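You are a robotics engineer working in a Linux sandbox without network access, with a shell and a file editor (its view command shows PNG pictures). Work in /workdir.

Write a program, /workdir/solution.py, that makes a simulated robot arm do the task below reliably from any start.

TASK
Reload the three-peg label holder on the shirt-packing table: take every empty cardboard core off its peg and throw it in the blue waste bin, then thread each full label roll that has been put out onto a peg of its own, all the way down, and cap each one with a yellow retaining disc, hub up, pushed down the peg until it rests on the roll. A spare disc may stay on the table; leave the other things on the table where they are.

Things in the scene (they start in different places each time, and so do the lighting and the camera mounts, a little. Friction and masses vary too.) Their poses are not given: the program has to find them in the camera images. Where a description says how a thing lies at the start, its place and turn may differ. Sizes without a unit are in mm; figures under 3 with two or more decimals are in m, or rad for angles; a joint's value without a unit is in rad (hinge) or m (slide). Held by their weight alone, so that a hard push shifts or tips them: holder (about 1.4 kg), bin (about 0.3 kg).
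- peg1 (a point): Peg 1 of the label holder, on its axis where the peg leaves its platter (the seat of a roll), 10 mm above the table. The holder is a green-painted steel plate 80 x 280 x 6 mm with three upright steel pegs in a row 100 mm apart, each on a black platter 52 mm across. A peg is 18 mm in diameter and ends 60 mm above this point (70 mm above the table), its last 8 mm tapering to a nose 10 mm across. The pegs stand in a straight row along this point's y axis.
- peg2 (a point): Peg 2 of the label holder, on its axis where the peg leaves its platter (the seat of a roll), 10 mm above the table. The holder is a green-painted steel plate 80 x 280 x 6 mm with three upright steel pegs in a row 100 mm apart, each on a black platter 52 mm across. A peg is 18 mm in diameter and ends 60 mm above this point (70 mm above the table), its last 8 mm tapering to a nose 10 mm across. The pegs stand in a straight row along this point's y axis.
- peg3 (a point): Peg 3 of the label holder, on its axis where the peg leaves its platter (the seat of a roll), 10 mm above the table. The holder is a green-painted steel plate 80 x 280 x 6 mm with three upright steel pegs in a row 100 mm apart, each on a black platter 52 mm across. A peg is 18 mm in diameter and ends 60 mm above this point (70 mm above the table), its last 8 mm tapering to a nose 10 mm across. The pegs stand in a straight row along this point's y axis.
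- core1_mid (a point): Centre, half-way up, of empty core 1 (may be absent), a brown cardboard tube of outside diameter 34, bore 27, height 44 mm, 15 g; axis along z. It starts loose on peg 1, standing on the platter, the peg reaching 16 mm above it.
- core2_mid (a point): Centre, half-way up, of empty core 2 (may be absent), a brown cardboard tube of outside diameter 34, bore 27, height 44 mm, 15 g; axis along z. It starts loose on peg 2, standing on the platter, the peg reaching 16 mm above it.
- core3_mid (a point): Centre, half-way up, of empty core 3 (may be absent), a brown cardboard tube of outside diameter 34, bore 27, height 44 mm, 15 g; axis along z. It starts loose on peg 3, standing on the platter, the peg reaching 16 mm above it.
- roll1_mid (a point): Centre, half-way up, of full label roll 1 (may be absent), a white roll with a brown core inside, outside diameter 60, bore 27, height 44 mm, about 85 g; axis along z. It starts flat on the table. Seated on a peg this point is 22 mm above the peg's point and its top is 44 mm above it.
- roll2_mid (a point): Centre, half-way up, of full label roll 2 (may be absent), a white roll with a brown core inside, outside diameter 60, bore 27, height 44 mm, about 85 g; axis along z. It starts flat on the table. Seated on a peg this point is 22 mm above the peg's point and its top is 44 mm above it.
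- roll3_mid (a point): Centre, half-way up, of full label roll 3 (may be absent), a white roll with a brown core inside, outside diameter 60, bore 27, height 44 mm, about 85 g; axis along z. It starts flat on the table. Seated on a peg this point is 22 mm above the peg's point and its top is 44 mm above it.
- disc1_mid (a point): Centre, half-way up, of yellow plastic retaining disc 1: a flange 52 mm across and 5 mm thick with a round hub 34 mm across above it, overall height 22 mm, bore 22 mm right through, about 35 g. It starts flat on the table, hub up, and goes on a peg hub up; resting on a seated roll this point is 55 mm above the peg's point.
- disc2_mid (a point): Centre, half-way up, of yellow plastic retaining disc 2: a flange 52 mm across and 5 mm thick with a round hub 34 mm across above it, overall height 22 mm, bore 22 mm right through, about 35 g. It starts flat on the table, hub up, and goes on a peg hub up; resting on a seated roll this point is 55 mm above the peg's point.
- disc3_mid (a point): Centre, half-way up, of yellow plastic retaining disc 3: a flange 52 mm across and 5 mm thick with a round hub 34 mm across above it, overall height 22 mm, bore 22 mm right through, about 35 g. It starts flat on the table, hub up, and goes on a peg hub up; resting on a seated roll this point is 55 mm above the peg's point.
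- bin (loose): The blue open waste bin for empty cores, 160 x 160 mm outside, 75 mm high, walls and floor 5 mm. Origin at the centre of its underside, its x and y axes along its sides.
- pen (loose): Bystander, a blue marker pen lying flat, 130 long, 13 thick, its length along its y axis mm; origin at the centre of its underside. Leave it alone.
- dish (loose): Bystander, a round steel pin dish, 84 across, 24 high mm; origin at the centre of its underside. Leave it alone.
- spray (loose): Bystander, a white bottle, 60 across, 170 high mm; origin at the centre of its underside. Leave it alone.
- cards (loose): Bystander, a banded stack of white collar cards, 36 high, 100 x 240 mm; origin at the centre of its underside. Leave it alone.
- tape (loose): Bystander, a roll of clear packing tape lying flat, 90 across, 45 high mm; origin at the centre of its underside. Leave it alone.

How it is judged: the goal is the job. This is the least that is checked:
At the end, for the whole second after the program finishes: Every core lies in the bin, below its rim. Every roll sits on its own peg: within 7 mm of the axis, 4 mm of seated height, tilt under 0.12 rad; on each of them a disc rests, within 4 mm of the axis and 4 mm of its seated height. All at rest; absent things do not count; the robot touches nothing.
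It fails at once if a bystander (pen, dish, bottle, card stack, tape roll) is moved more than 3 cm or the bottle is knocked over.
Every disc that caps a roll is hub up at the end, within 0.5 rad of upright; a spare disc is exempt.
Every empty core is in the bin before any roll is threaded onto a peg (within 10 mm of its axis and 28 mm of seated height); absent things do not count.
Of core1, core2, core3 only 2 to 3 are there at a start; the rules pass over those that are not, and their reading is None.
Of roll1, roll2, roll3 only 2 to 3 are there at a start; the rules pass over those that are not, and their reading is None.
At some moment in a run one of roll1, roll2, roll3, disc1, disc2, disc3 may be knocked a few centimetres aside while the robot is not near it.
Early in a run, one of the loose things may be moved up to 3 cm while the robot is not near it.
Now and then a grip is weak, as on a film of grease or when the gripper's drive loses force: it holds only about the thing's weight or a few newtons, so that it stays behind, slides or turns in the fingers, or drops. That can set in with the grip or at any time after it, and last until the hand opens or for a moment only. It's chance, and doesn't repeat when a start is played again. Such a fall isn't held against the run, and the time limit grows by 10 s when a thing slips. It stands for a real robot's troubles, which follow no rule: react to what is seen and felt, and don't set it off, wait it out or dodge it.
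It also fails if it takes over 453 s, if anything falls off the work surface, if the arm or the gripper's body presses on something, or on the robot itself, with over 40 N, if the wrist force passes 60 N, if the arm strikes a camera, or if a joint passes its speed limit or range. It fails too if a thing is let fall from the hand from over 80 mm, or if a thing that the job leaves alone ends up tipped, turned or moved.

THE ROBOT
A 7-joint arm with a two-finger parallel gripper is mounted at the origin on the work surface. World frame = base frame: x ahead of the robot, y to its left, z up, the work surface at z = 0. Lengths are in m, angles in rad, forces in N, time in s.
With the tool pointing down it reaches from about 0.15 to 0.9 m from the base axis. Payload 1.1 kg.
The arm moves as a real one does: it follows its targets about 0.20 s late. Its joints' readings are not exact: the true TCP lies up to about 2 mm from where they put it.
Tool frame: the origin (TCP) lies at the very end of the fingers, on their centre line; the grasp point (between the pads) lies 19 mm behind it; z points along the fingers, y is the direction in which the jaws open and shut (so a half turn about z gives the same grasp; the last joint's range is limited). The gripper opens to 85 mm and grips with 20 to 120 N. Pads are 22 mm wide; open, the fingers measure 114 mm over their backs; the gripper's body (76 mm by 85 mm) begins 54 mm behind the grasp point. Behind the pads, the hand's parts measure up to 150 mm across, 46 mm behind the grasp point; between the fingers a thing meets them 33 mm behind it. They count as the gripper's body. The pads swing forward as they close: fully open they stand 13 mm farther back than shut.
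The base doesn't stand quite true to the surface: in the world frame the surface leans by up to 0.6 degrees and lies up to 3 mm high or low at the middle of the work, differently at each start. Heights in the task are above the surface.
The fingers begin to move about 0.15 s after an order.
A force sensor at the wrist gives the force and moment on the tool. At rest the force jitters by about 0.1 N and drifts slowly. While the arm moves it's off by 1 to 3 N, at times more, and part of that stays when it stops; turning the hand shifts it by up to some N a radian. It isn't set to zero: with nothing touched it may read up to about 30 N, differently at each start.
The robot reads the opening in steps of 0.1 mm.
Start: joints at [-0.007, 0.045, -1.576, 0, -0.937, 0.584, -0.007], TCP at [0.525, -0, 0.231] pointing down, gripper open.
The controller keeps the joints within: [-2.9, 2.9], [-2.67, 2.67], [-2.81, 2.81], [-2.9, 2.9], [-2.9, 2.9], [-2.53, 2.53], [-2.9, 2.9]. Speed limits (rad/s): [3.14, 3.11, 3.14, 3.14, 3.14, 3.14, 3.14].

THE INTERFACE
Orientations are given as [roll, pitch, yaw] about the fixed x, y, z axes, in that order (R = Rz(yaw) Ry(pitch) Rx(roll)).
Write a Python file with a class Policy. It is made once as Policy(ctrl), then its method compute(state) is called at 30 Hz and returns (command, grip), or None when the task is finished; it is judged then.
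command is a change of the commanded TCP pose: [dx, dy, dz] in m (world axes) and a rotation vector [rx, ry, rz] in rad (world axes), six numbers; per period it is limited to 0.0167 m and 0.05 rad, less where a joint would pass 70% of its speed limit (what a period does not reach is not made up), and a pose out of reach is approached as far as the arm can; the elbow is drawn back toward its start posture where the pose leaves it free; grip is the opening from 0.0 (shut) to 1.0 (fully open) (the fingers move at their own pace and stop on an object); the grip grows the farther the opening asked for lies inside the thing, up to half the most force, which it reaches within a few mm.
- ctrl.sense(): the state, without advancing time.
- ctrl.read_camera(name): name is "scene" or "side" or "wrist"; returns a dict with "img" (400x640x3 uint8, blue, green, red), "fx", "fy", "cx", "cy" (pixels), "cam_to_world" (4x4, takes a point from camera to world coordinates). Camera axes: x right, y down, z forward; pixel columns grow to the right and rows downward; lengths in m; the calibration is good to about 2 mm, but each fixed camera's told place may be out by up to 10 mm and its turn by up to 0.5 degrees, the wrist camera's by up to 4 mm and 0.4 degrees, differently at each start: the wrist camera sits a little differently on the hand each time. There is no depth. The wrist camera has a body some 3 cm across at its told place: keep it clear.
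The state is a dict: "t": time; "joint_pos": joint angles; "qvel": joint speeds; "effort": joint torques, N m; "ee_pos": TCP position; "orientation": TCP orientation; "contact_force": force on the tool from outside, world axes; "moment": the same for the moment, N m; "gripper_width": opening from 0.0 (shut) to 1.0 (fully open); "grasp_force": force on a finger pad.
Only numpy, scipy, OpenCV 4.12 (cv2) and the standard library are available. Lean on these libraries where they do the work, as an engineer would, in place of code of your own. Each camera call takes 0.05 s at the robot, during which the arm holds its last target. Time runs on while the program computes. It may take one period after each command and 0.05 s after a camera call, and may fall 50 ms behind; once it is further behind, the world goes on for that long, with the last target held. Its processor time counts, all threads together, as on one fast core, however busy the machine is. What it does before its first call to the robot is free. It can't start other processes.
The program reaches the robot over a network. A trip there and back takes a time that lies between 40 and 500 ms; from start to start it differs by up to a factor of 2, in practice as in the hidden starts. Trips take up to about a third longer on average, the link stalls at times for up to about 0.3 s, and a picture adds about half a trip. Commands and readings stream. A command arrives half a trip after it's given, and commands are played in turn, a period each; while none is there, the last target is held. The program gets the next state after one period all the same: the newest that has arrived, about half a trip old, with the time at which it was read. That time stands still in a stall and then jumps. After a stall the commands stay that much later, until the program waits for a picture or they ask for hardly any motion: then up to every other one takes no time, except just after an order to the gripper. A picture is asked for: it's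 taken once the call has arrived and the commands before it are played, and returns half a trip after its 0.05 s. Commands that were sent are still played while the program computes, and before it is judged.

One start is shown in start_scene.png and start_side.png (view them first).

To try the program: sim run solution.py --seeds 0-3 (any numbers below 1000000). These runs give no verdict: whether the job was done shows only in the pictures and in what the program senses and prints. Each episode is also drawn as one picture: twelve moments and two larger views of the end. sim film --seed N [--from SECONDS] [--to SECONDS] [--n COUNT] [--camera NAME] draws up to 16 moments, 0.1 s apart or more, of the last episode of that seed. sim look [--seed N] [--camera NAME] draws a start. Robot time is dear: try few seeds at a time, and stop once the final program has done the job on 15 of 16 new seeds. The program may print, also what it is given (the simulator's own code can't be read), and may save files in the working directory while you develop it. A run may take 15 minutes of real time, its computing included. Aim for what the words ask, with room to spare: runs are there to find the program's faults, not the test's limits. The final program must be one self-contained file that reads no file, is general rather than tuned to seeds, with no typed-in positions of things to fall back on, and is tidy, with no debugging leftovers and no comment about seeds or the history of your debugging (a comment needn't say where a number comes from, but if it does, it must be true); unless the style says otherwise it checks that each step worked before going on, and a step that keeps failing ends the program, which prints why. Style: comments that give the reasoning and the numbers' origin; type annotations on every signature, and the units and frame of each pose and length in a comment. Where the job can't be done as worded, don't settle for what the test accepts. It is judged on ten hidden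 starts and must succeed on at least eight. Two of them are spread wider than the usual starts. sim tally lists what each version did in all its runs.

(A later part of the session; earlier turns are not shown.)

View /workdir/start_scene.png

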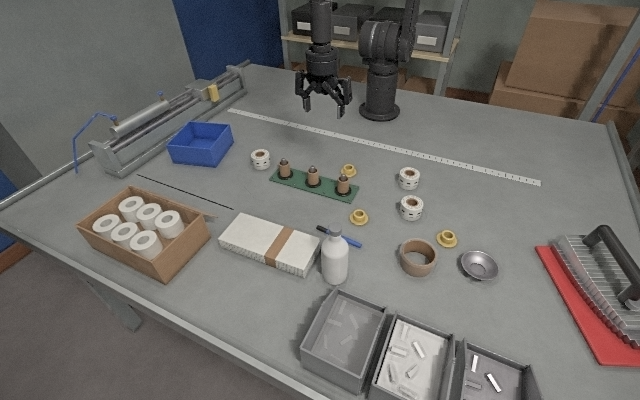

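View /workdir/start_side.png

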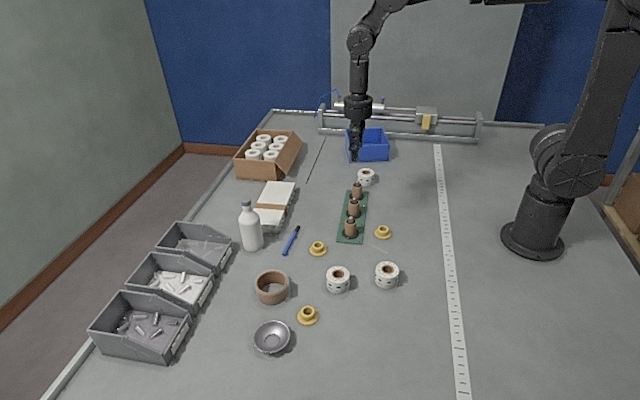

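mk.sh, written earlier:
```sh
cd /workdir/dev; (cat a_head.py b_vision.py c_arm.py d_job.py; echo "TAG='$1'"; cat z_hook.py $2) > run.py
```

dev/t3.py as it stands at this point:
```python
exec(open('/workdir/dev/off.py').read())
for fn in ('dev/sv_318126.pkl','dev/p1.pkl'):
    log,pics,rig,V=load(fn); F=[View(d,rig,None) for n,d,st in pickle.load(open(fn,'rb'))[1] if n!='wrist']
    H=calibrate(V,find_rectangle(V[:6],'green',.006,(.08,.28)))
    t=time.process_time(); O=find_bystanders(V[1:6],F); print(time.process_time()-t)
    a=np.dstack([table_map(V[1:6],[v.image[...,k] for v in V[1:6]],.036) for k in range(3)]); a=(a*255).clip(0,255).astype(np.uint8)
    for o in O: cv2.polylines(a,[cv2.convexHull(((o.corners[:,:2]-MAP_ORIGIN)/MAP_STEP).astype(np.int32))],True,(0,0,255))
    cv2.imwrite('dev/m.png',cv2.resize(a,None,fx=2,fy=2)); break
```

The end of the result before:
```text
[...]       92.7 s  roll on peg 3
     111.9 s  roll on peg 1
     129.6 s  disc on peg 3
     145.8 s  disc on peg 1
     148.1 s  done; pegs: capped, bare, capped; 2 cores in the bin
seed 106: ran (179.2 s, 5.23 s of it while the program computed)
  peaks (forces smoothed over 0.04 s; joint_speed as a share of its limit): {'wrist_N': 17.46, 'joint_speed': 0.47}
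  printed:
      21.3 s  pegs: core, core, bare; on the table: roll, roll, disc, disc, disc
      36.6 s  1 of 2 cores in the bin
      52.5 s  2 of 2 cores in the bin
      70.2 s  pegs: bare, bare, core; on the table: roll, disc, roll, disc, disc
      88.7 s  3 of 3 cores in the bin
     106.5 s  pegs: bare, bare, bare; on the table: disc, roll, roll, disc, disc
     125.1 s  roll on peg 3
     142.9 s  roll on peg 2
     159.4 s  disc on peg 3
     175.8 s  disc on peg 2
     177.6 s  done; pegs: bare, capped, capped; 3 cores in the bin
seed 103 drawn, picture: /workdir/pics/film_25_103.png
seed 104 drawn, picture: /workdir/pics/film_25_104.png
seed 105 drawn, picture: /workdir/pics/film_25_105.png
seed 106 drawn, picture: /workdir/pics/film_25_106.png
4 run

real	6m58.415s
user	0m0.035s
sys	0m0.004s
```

```bash
cd /workdir && sim film --seed 106 --from 20.6 --to 21.2 --n 1 --camera wrist; sim film --seed 106 --from 69.6 --to 70.1 --n 1 --camera wrist; cat dev/z_hook.py; cat dev/probe2.py | head -40
```

View /workdir/pics/film_25_106.png

```text
picture: /workdir/pics/part_4_106.png
picture: /workdir/pics/part_5_106.png

import pickle, traceback, time
_T0=time.time();_TP=[0.]
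_sh=Arm.shoot
def _shoot(s,c):
    t=time.time(); r=_sh(s,c); _TP[0]+=time.time()-t; return r
Arm.shoot=_shoot
_P=[];_L=[]
def DBG(*a): print('         #',*a)
def PIC(n,d,st): _P.append((n,d,dict(st)))
_Base=Policy
class Policy(_Base):
    def __init__(s,ctrl):
        _L.append((dict(ctrl.sense()),None,None)); super().__init__(ctrl)
    def compute(s,state):
        _L.append((dict(state),s.job.arm.sent.copy(),s.job.arm.opening))
        try: r=super().compute(state)
        except Exception: print(traceback.format_exc()); r=None
        if r is None:
            n='/workdir/dev/log/%s_%05d.pkl'%(TAG,int(abs(_P[0][1]['img'][::7,::7].astype(int).sum()))%100000); print(n,'wall',round(time.time()-_T0),'in pictures',round(_TP[0]),len(_P),'trip',np.median(s.job.arm.trips))
            rig=s.job.arm.rig
            pickle.dump((_L,_P,(rig.mount_error,rig.table,s.job.holder,s.job.bin)),open(n,'wb'))
        return r
import numpy as np, cv2, pickle, time
class Policy:
    def __init__(s,ctrl):
        s.c=ctrl; s.g=s.run(); s.log=[]; s.pics=[]
    def compute(s,st):
        s.st=st; s.log.append((dict(st),getattr(s,'p',None)))
        try: return next(s.g)
        except StopIteration:
            pickle.dump((s.log,s.pics),open('/workdir/dev/sv_%d.pkl'%int(s.pics[0][1]['fx']*1000),'wb')); print(int(s.pics[0][1]['fx']*1000)); return None
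    def snap(s,n):
        d=s.c.read_camera(n); st=s.c.sense(); s.pics.append((n,d,st)); return d
    def move(s,p,yaw=0,g=1.0,w=12,v=.22):
        p=np.array(p,float); d=p-s.p; n=int(max(np.linalg.norm(d)/v,abs(yaw-s.yaw)/0.95)*30)+10
        u=np.linspace(0,1,n+1); u=u*u*(3-2*u); dy=yaw-s.yaw
        for k in np.diff(u):
            s.p=s.p+d*k
            yield np.r_[d*k,0,0,dy*k],g
        s.yaw=yaw
        for i in range(w): yield np.zeros(6),g
    def run(s):
        s.p=np.array(s.st['ee_pos']); s.yaw=0
        s.snap('scene'); s.snap('side'); d=s.snap('wrist')
        h=cv2.cvtColor(d['img'],cv2.COLOR_BGR2HSV); v,u=np.nonzero(cv2.inRange(h,(55,70,40),(85,255,255)))
        T=d['cam_to_world']; r=T[:3,:3]@[(np.median(u)-d['cx'])/d['fx'],(np.median(v)-d['cy'])/d['fy'],1]; c=T[:3,3]-r*T[2,3]/r[2]; print(c)
        q=np.pi/2
        for p,y in [((.55,-.40,.38),-q),((.55,-.14,.38),-q),((.55,.12,.38),-q),((.55,.40,.38),q),((.55,.14,.38),q),((c[0],c[1]+.02,.2),q),((c[0],c[1],.2),0),((c[0],c[1]-.02,.2),-q)]:
            yield from s.move(p,y); s.snap('wrist'); print(s.st['t'],s.p,s.st['ee_pos'],s.st['joint_pos'].round(2))
```

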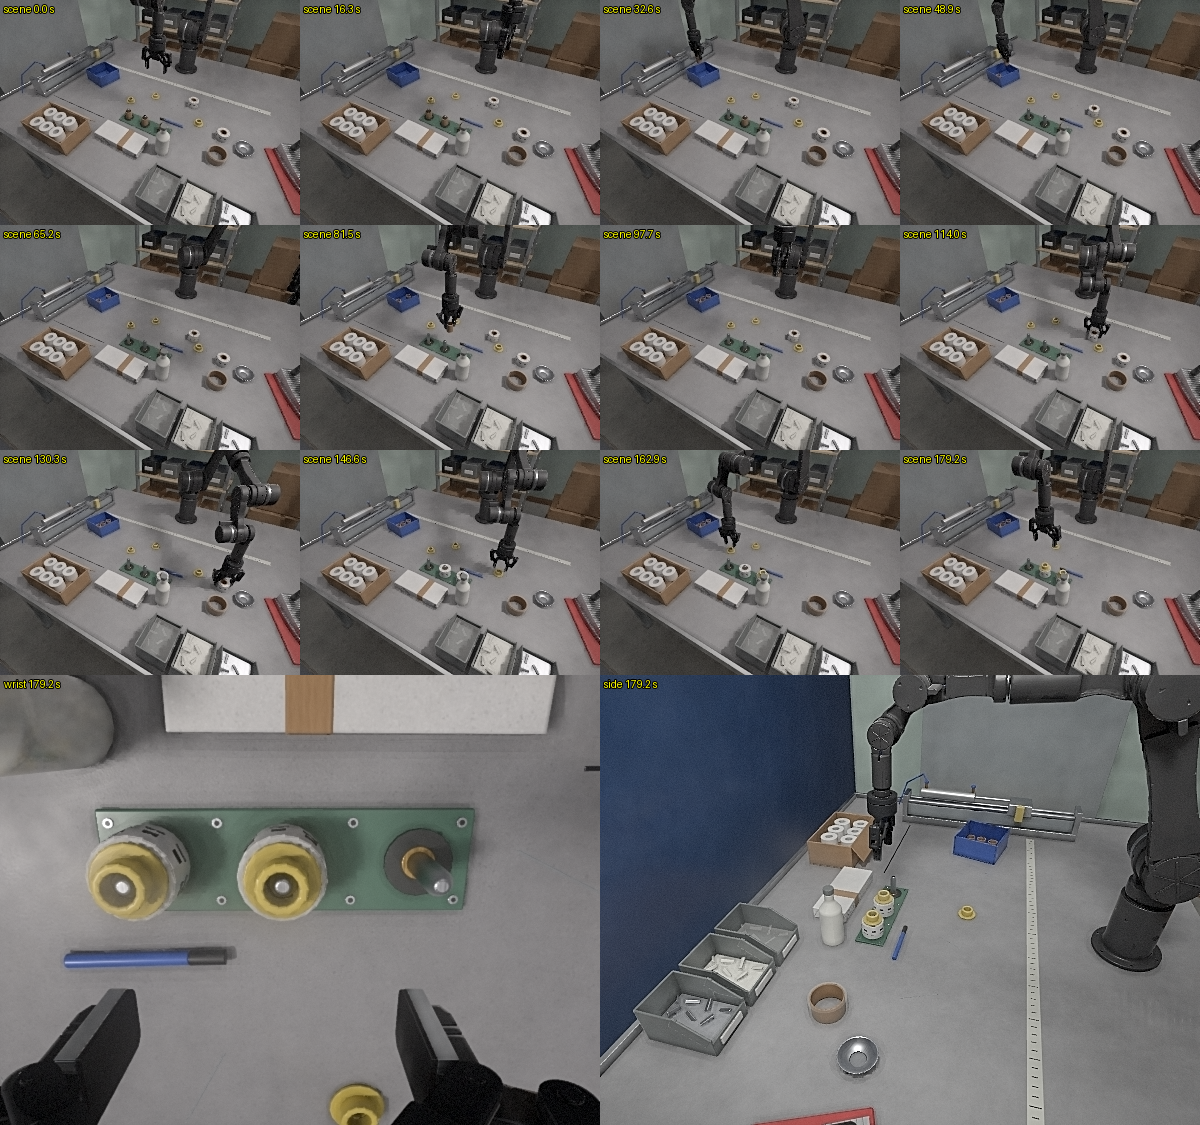

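```bash
cd /workdir && cat > dev/h_survey.py <<'EOF'

def _only(s):
    yield from s.survey()
Job.run=_only
EOF
sh dev/mk.sh f h_survey.py && sim run dev/run.py --seeds 106; cat dev/off.py
```

View /workdir/pics/film_25_103.png

View /workdir/pics/film_25_104.png

View /workdir/pics/film_25_105.png

```text
seed 106: ran (23.81 s, 1.12 s of it while the program computed)
  peaks (forces smoothed over 0.04 s; joint_speed as a share of its limit): {'wrist_N': 1.07, 'joint_speed': 0.4}
  printed:
             # hue 41.0
             # trim [ 0.39 -0.51  0.72]
             # calib 38 38 [-2.12 -0.16  0.84 -1.76  3.94  4.06  0.24  5.71 -7.05  0.58 -1.08 14.31] 0.16
             # peg 0 brown 1.0
             # peg 1 brown 0.93
             # peg 2 brown 0.54
             # bin 1 [ 0.4244 -0.4532] 1.326 1.31
             # bottle [0.765 0.165 0.   ] 35.276245 19.645317 [0.55  0.145 0.   ]
      21.2 s  pegs: core, core, bare; on the table: roll, roll, disc, disc, disc
             # [('roll', [393.0, 188.0, 22.0], 0.14), ('roll', [554.0, 391.0, 22.0], 0.14), ('disc', [540.0, -152.0, 11.0], 0.15), ('disc', [518.0, 262.0, 11.0], 0.16), ('disc', [428.0, -40.0, 11.0], 0.3)]
    /workdir/dev/log/f_73879.pkl wall 49 in pictures 15 10 trip 0.4038461538461539
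seed 106 drawn, picture: /workdir/pics/film_26_106.png
1 run
import pickle,sys,time
def DBG(*a): print('  #',*a)
exec(open('/workdir/dev/a_head.py').read().replace('from __future__ import annotations','')+open('/workdir/dev/b_vision.py').read())
np.set_printoptions(precision=4,suppress=True,linewidth=170)
def load(fn):
    log,pics=pickle.load(open(fn,'rb'))[:2]; pics=[p for p in pics if p[0]=='wrist']
    st=log[0][0]; T=pose(st['ee_pos'],Rotation.from_euler('xyz',st['orientation']).as_rotvec())
    rig=Rig(np.linalg.inv(T)@pics[0][1]['cam_to_world'])
    return log,pics,rig,[View(d,rig,st['gripper_width']*.085) for n,d,st in pics]
def load2(fn):
    log,pics,(m,t,H,B)=pickle.load(open(fn,'rb'))
    st=log[0][0]; T=pose(st['ee_pos'],Rotation.from_euler('xyz',st['orientation']).as_rotvec())
    rig=Rig(np.linalg.inv(T)@pics[0][1]['cam_to_world'],m,t)
    V=[]
    for n,d,st in pics:
        v=View(d,rig,st['gripper_width']*.085 if n=='wrist' else None); v.t=st['t']; v.st=st; V.append(v)
    return log,rig,V,H,B
```

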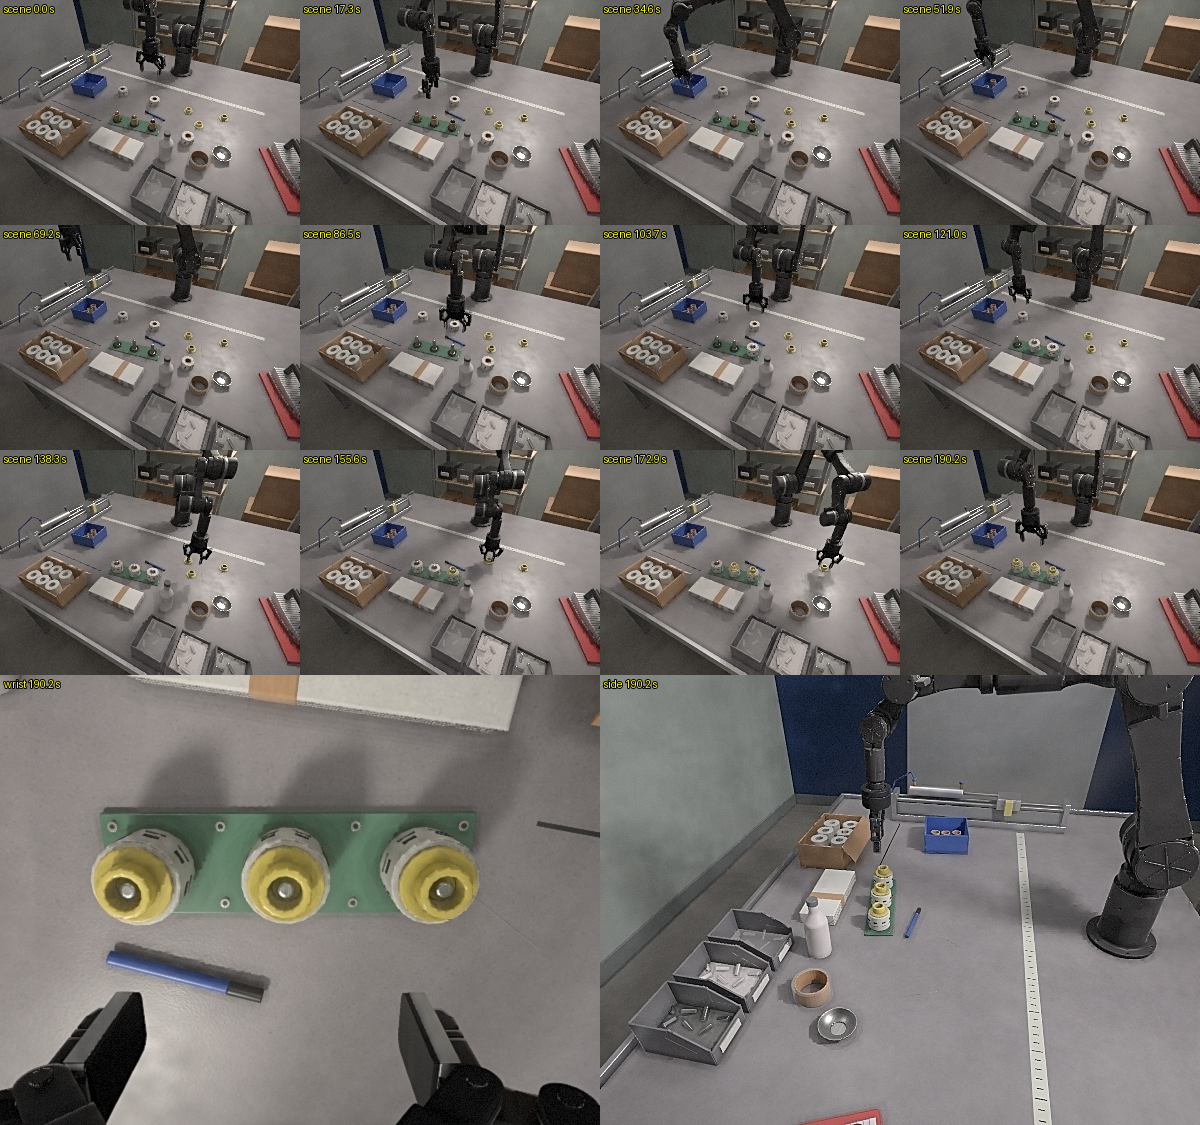

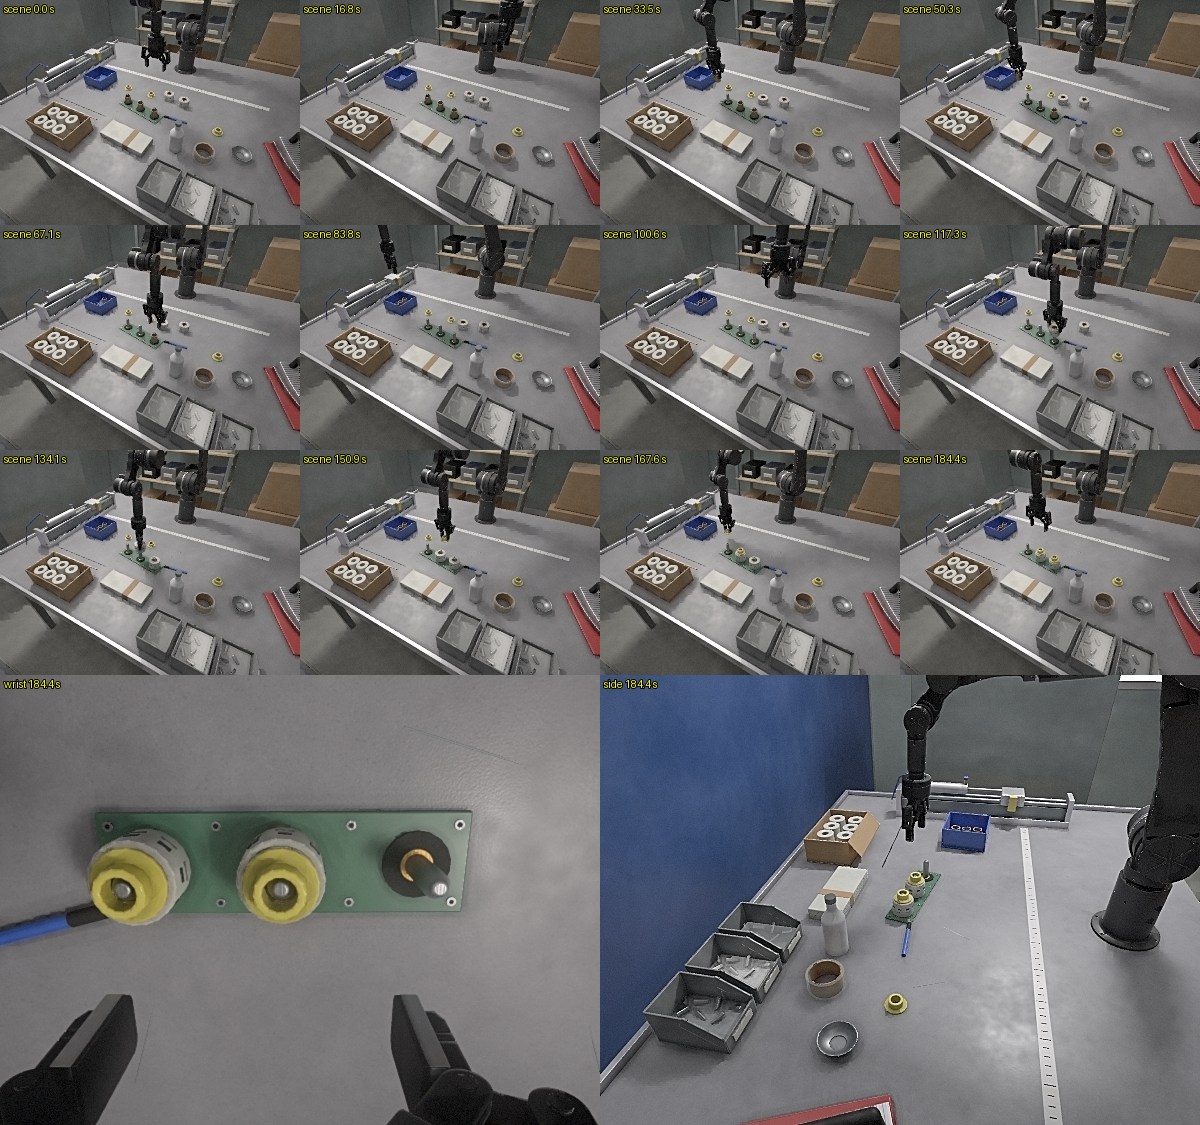

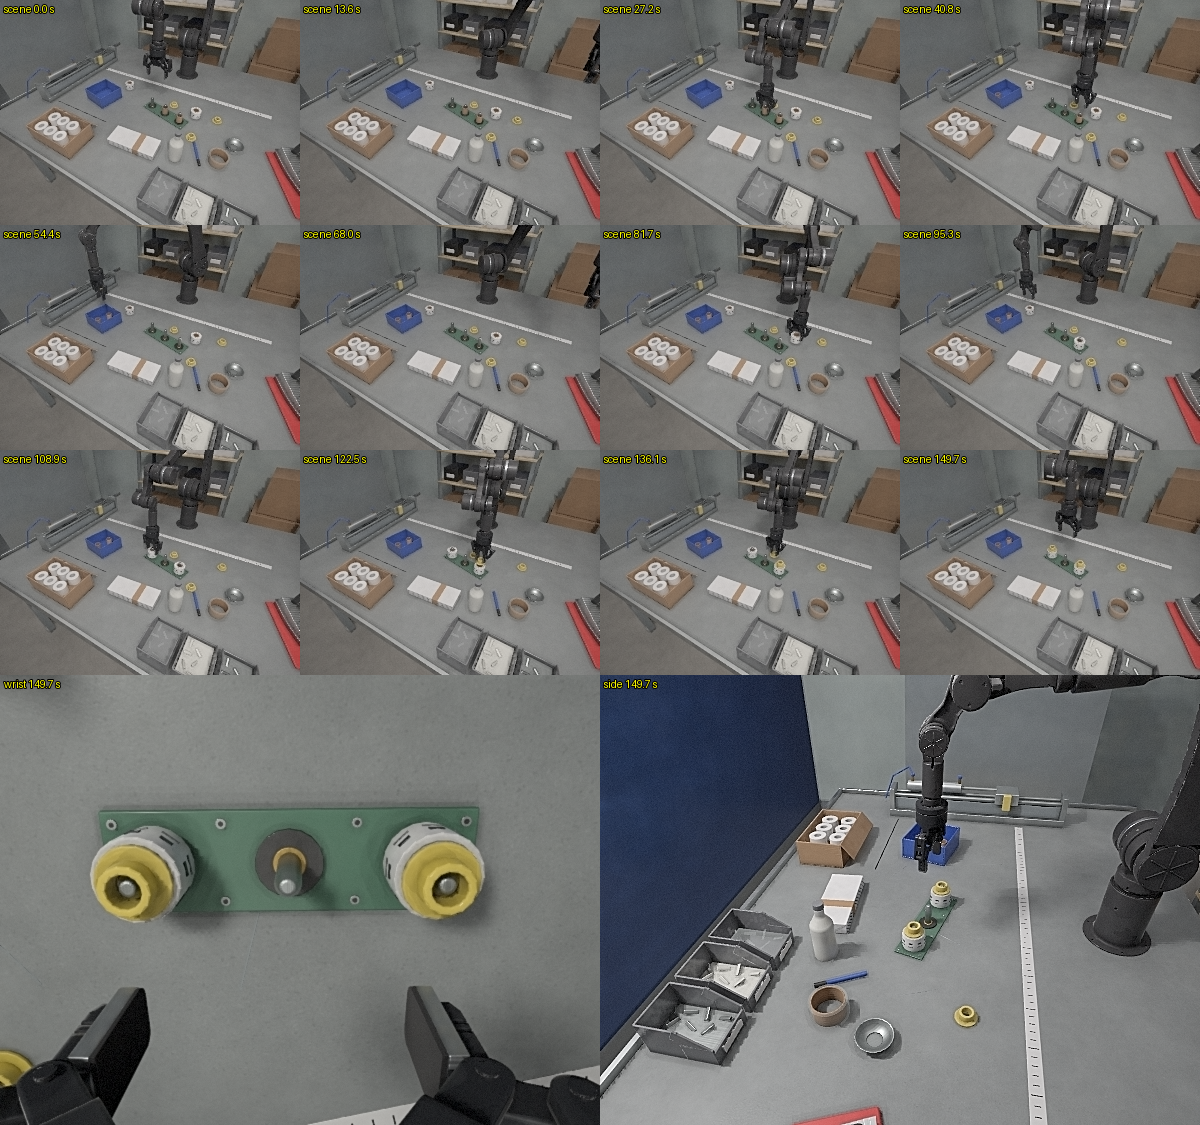

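```bash
cd /workdir && cat > dev/t20.py <<'EOF'
exec(open('/workdir/dev/off.py').read())
log,rig,V,H,B=load2('/workdir/dev/log/f_73879.pkl'); rig.hue_border=41.
pics=pickle.load(open('/workdir/dev/log/f_73879.pkl','rb'))[1]
out=[]
for k in(-1,-2):
    v=V[k]; im=pics[k][1]['img']; m=v.mask('brown')
    out.append(np.hstack([im,np.where(m[...,None]>0,(255,0,255),im).astype(np.uint8)]))
cv2.imwrite('dev/m.png',np.vstack(out))
v=V[-1]
for i in range(3):
    foot=apply(H,(0,PEG_Y[i],0))
    wall = v.project(foot + np.concatenate([circle(0.015, z) for z in np.linspace(0.012, ROLL_TOP, 8)]))
    for part in (cylinder(0.014, SEAT, 0.012), cylinder(0.010, SEAT, PEG_TOP)):
        wall = wall[hull_distance(wall, v.project(foot + part)) > 0]
    h=v.hsv[wall[:,1].round().astype(int),wall[:,0].round().astype(int)]
    print(np.percentile(h,[5,25,50,75,95],axis=0).T)
EOF
python3 dev/t20.py
```

View /workdir/dev/m.png

```text
[[29.5092 30.2336 30.9681 31.8438 36.7812]
 [ 0.2485  0.2843  0.3053  0.329   0.3798]
 [ 0.2142  0.3334  0.4477  0.5     0.5506]]
[[31.0332 31.568  31.9193 33.2541 36.9074]
 [ 0.2257  0.2655  0.2918  0.313   0.3596]
 [ 0.2411  0.3133  0.4527  0.5123  0.5709]]
[[29.4369 30.1031 30.8586 33.5319 38.9849]
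 [ 0.1248  0.1661  0.2089  0.2493  0.2923]
 [ 0.2602  0.3031  0.4108  0.5216  0.5755]]
```

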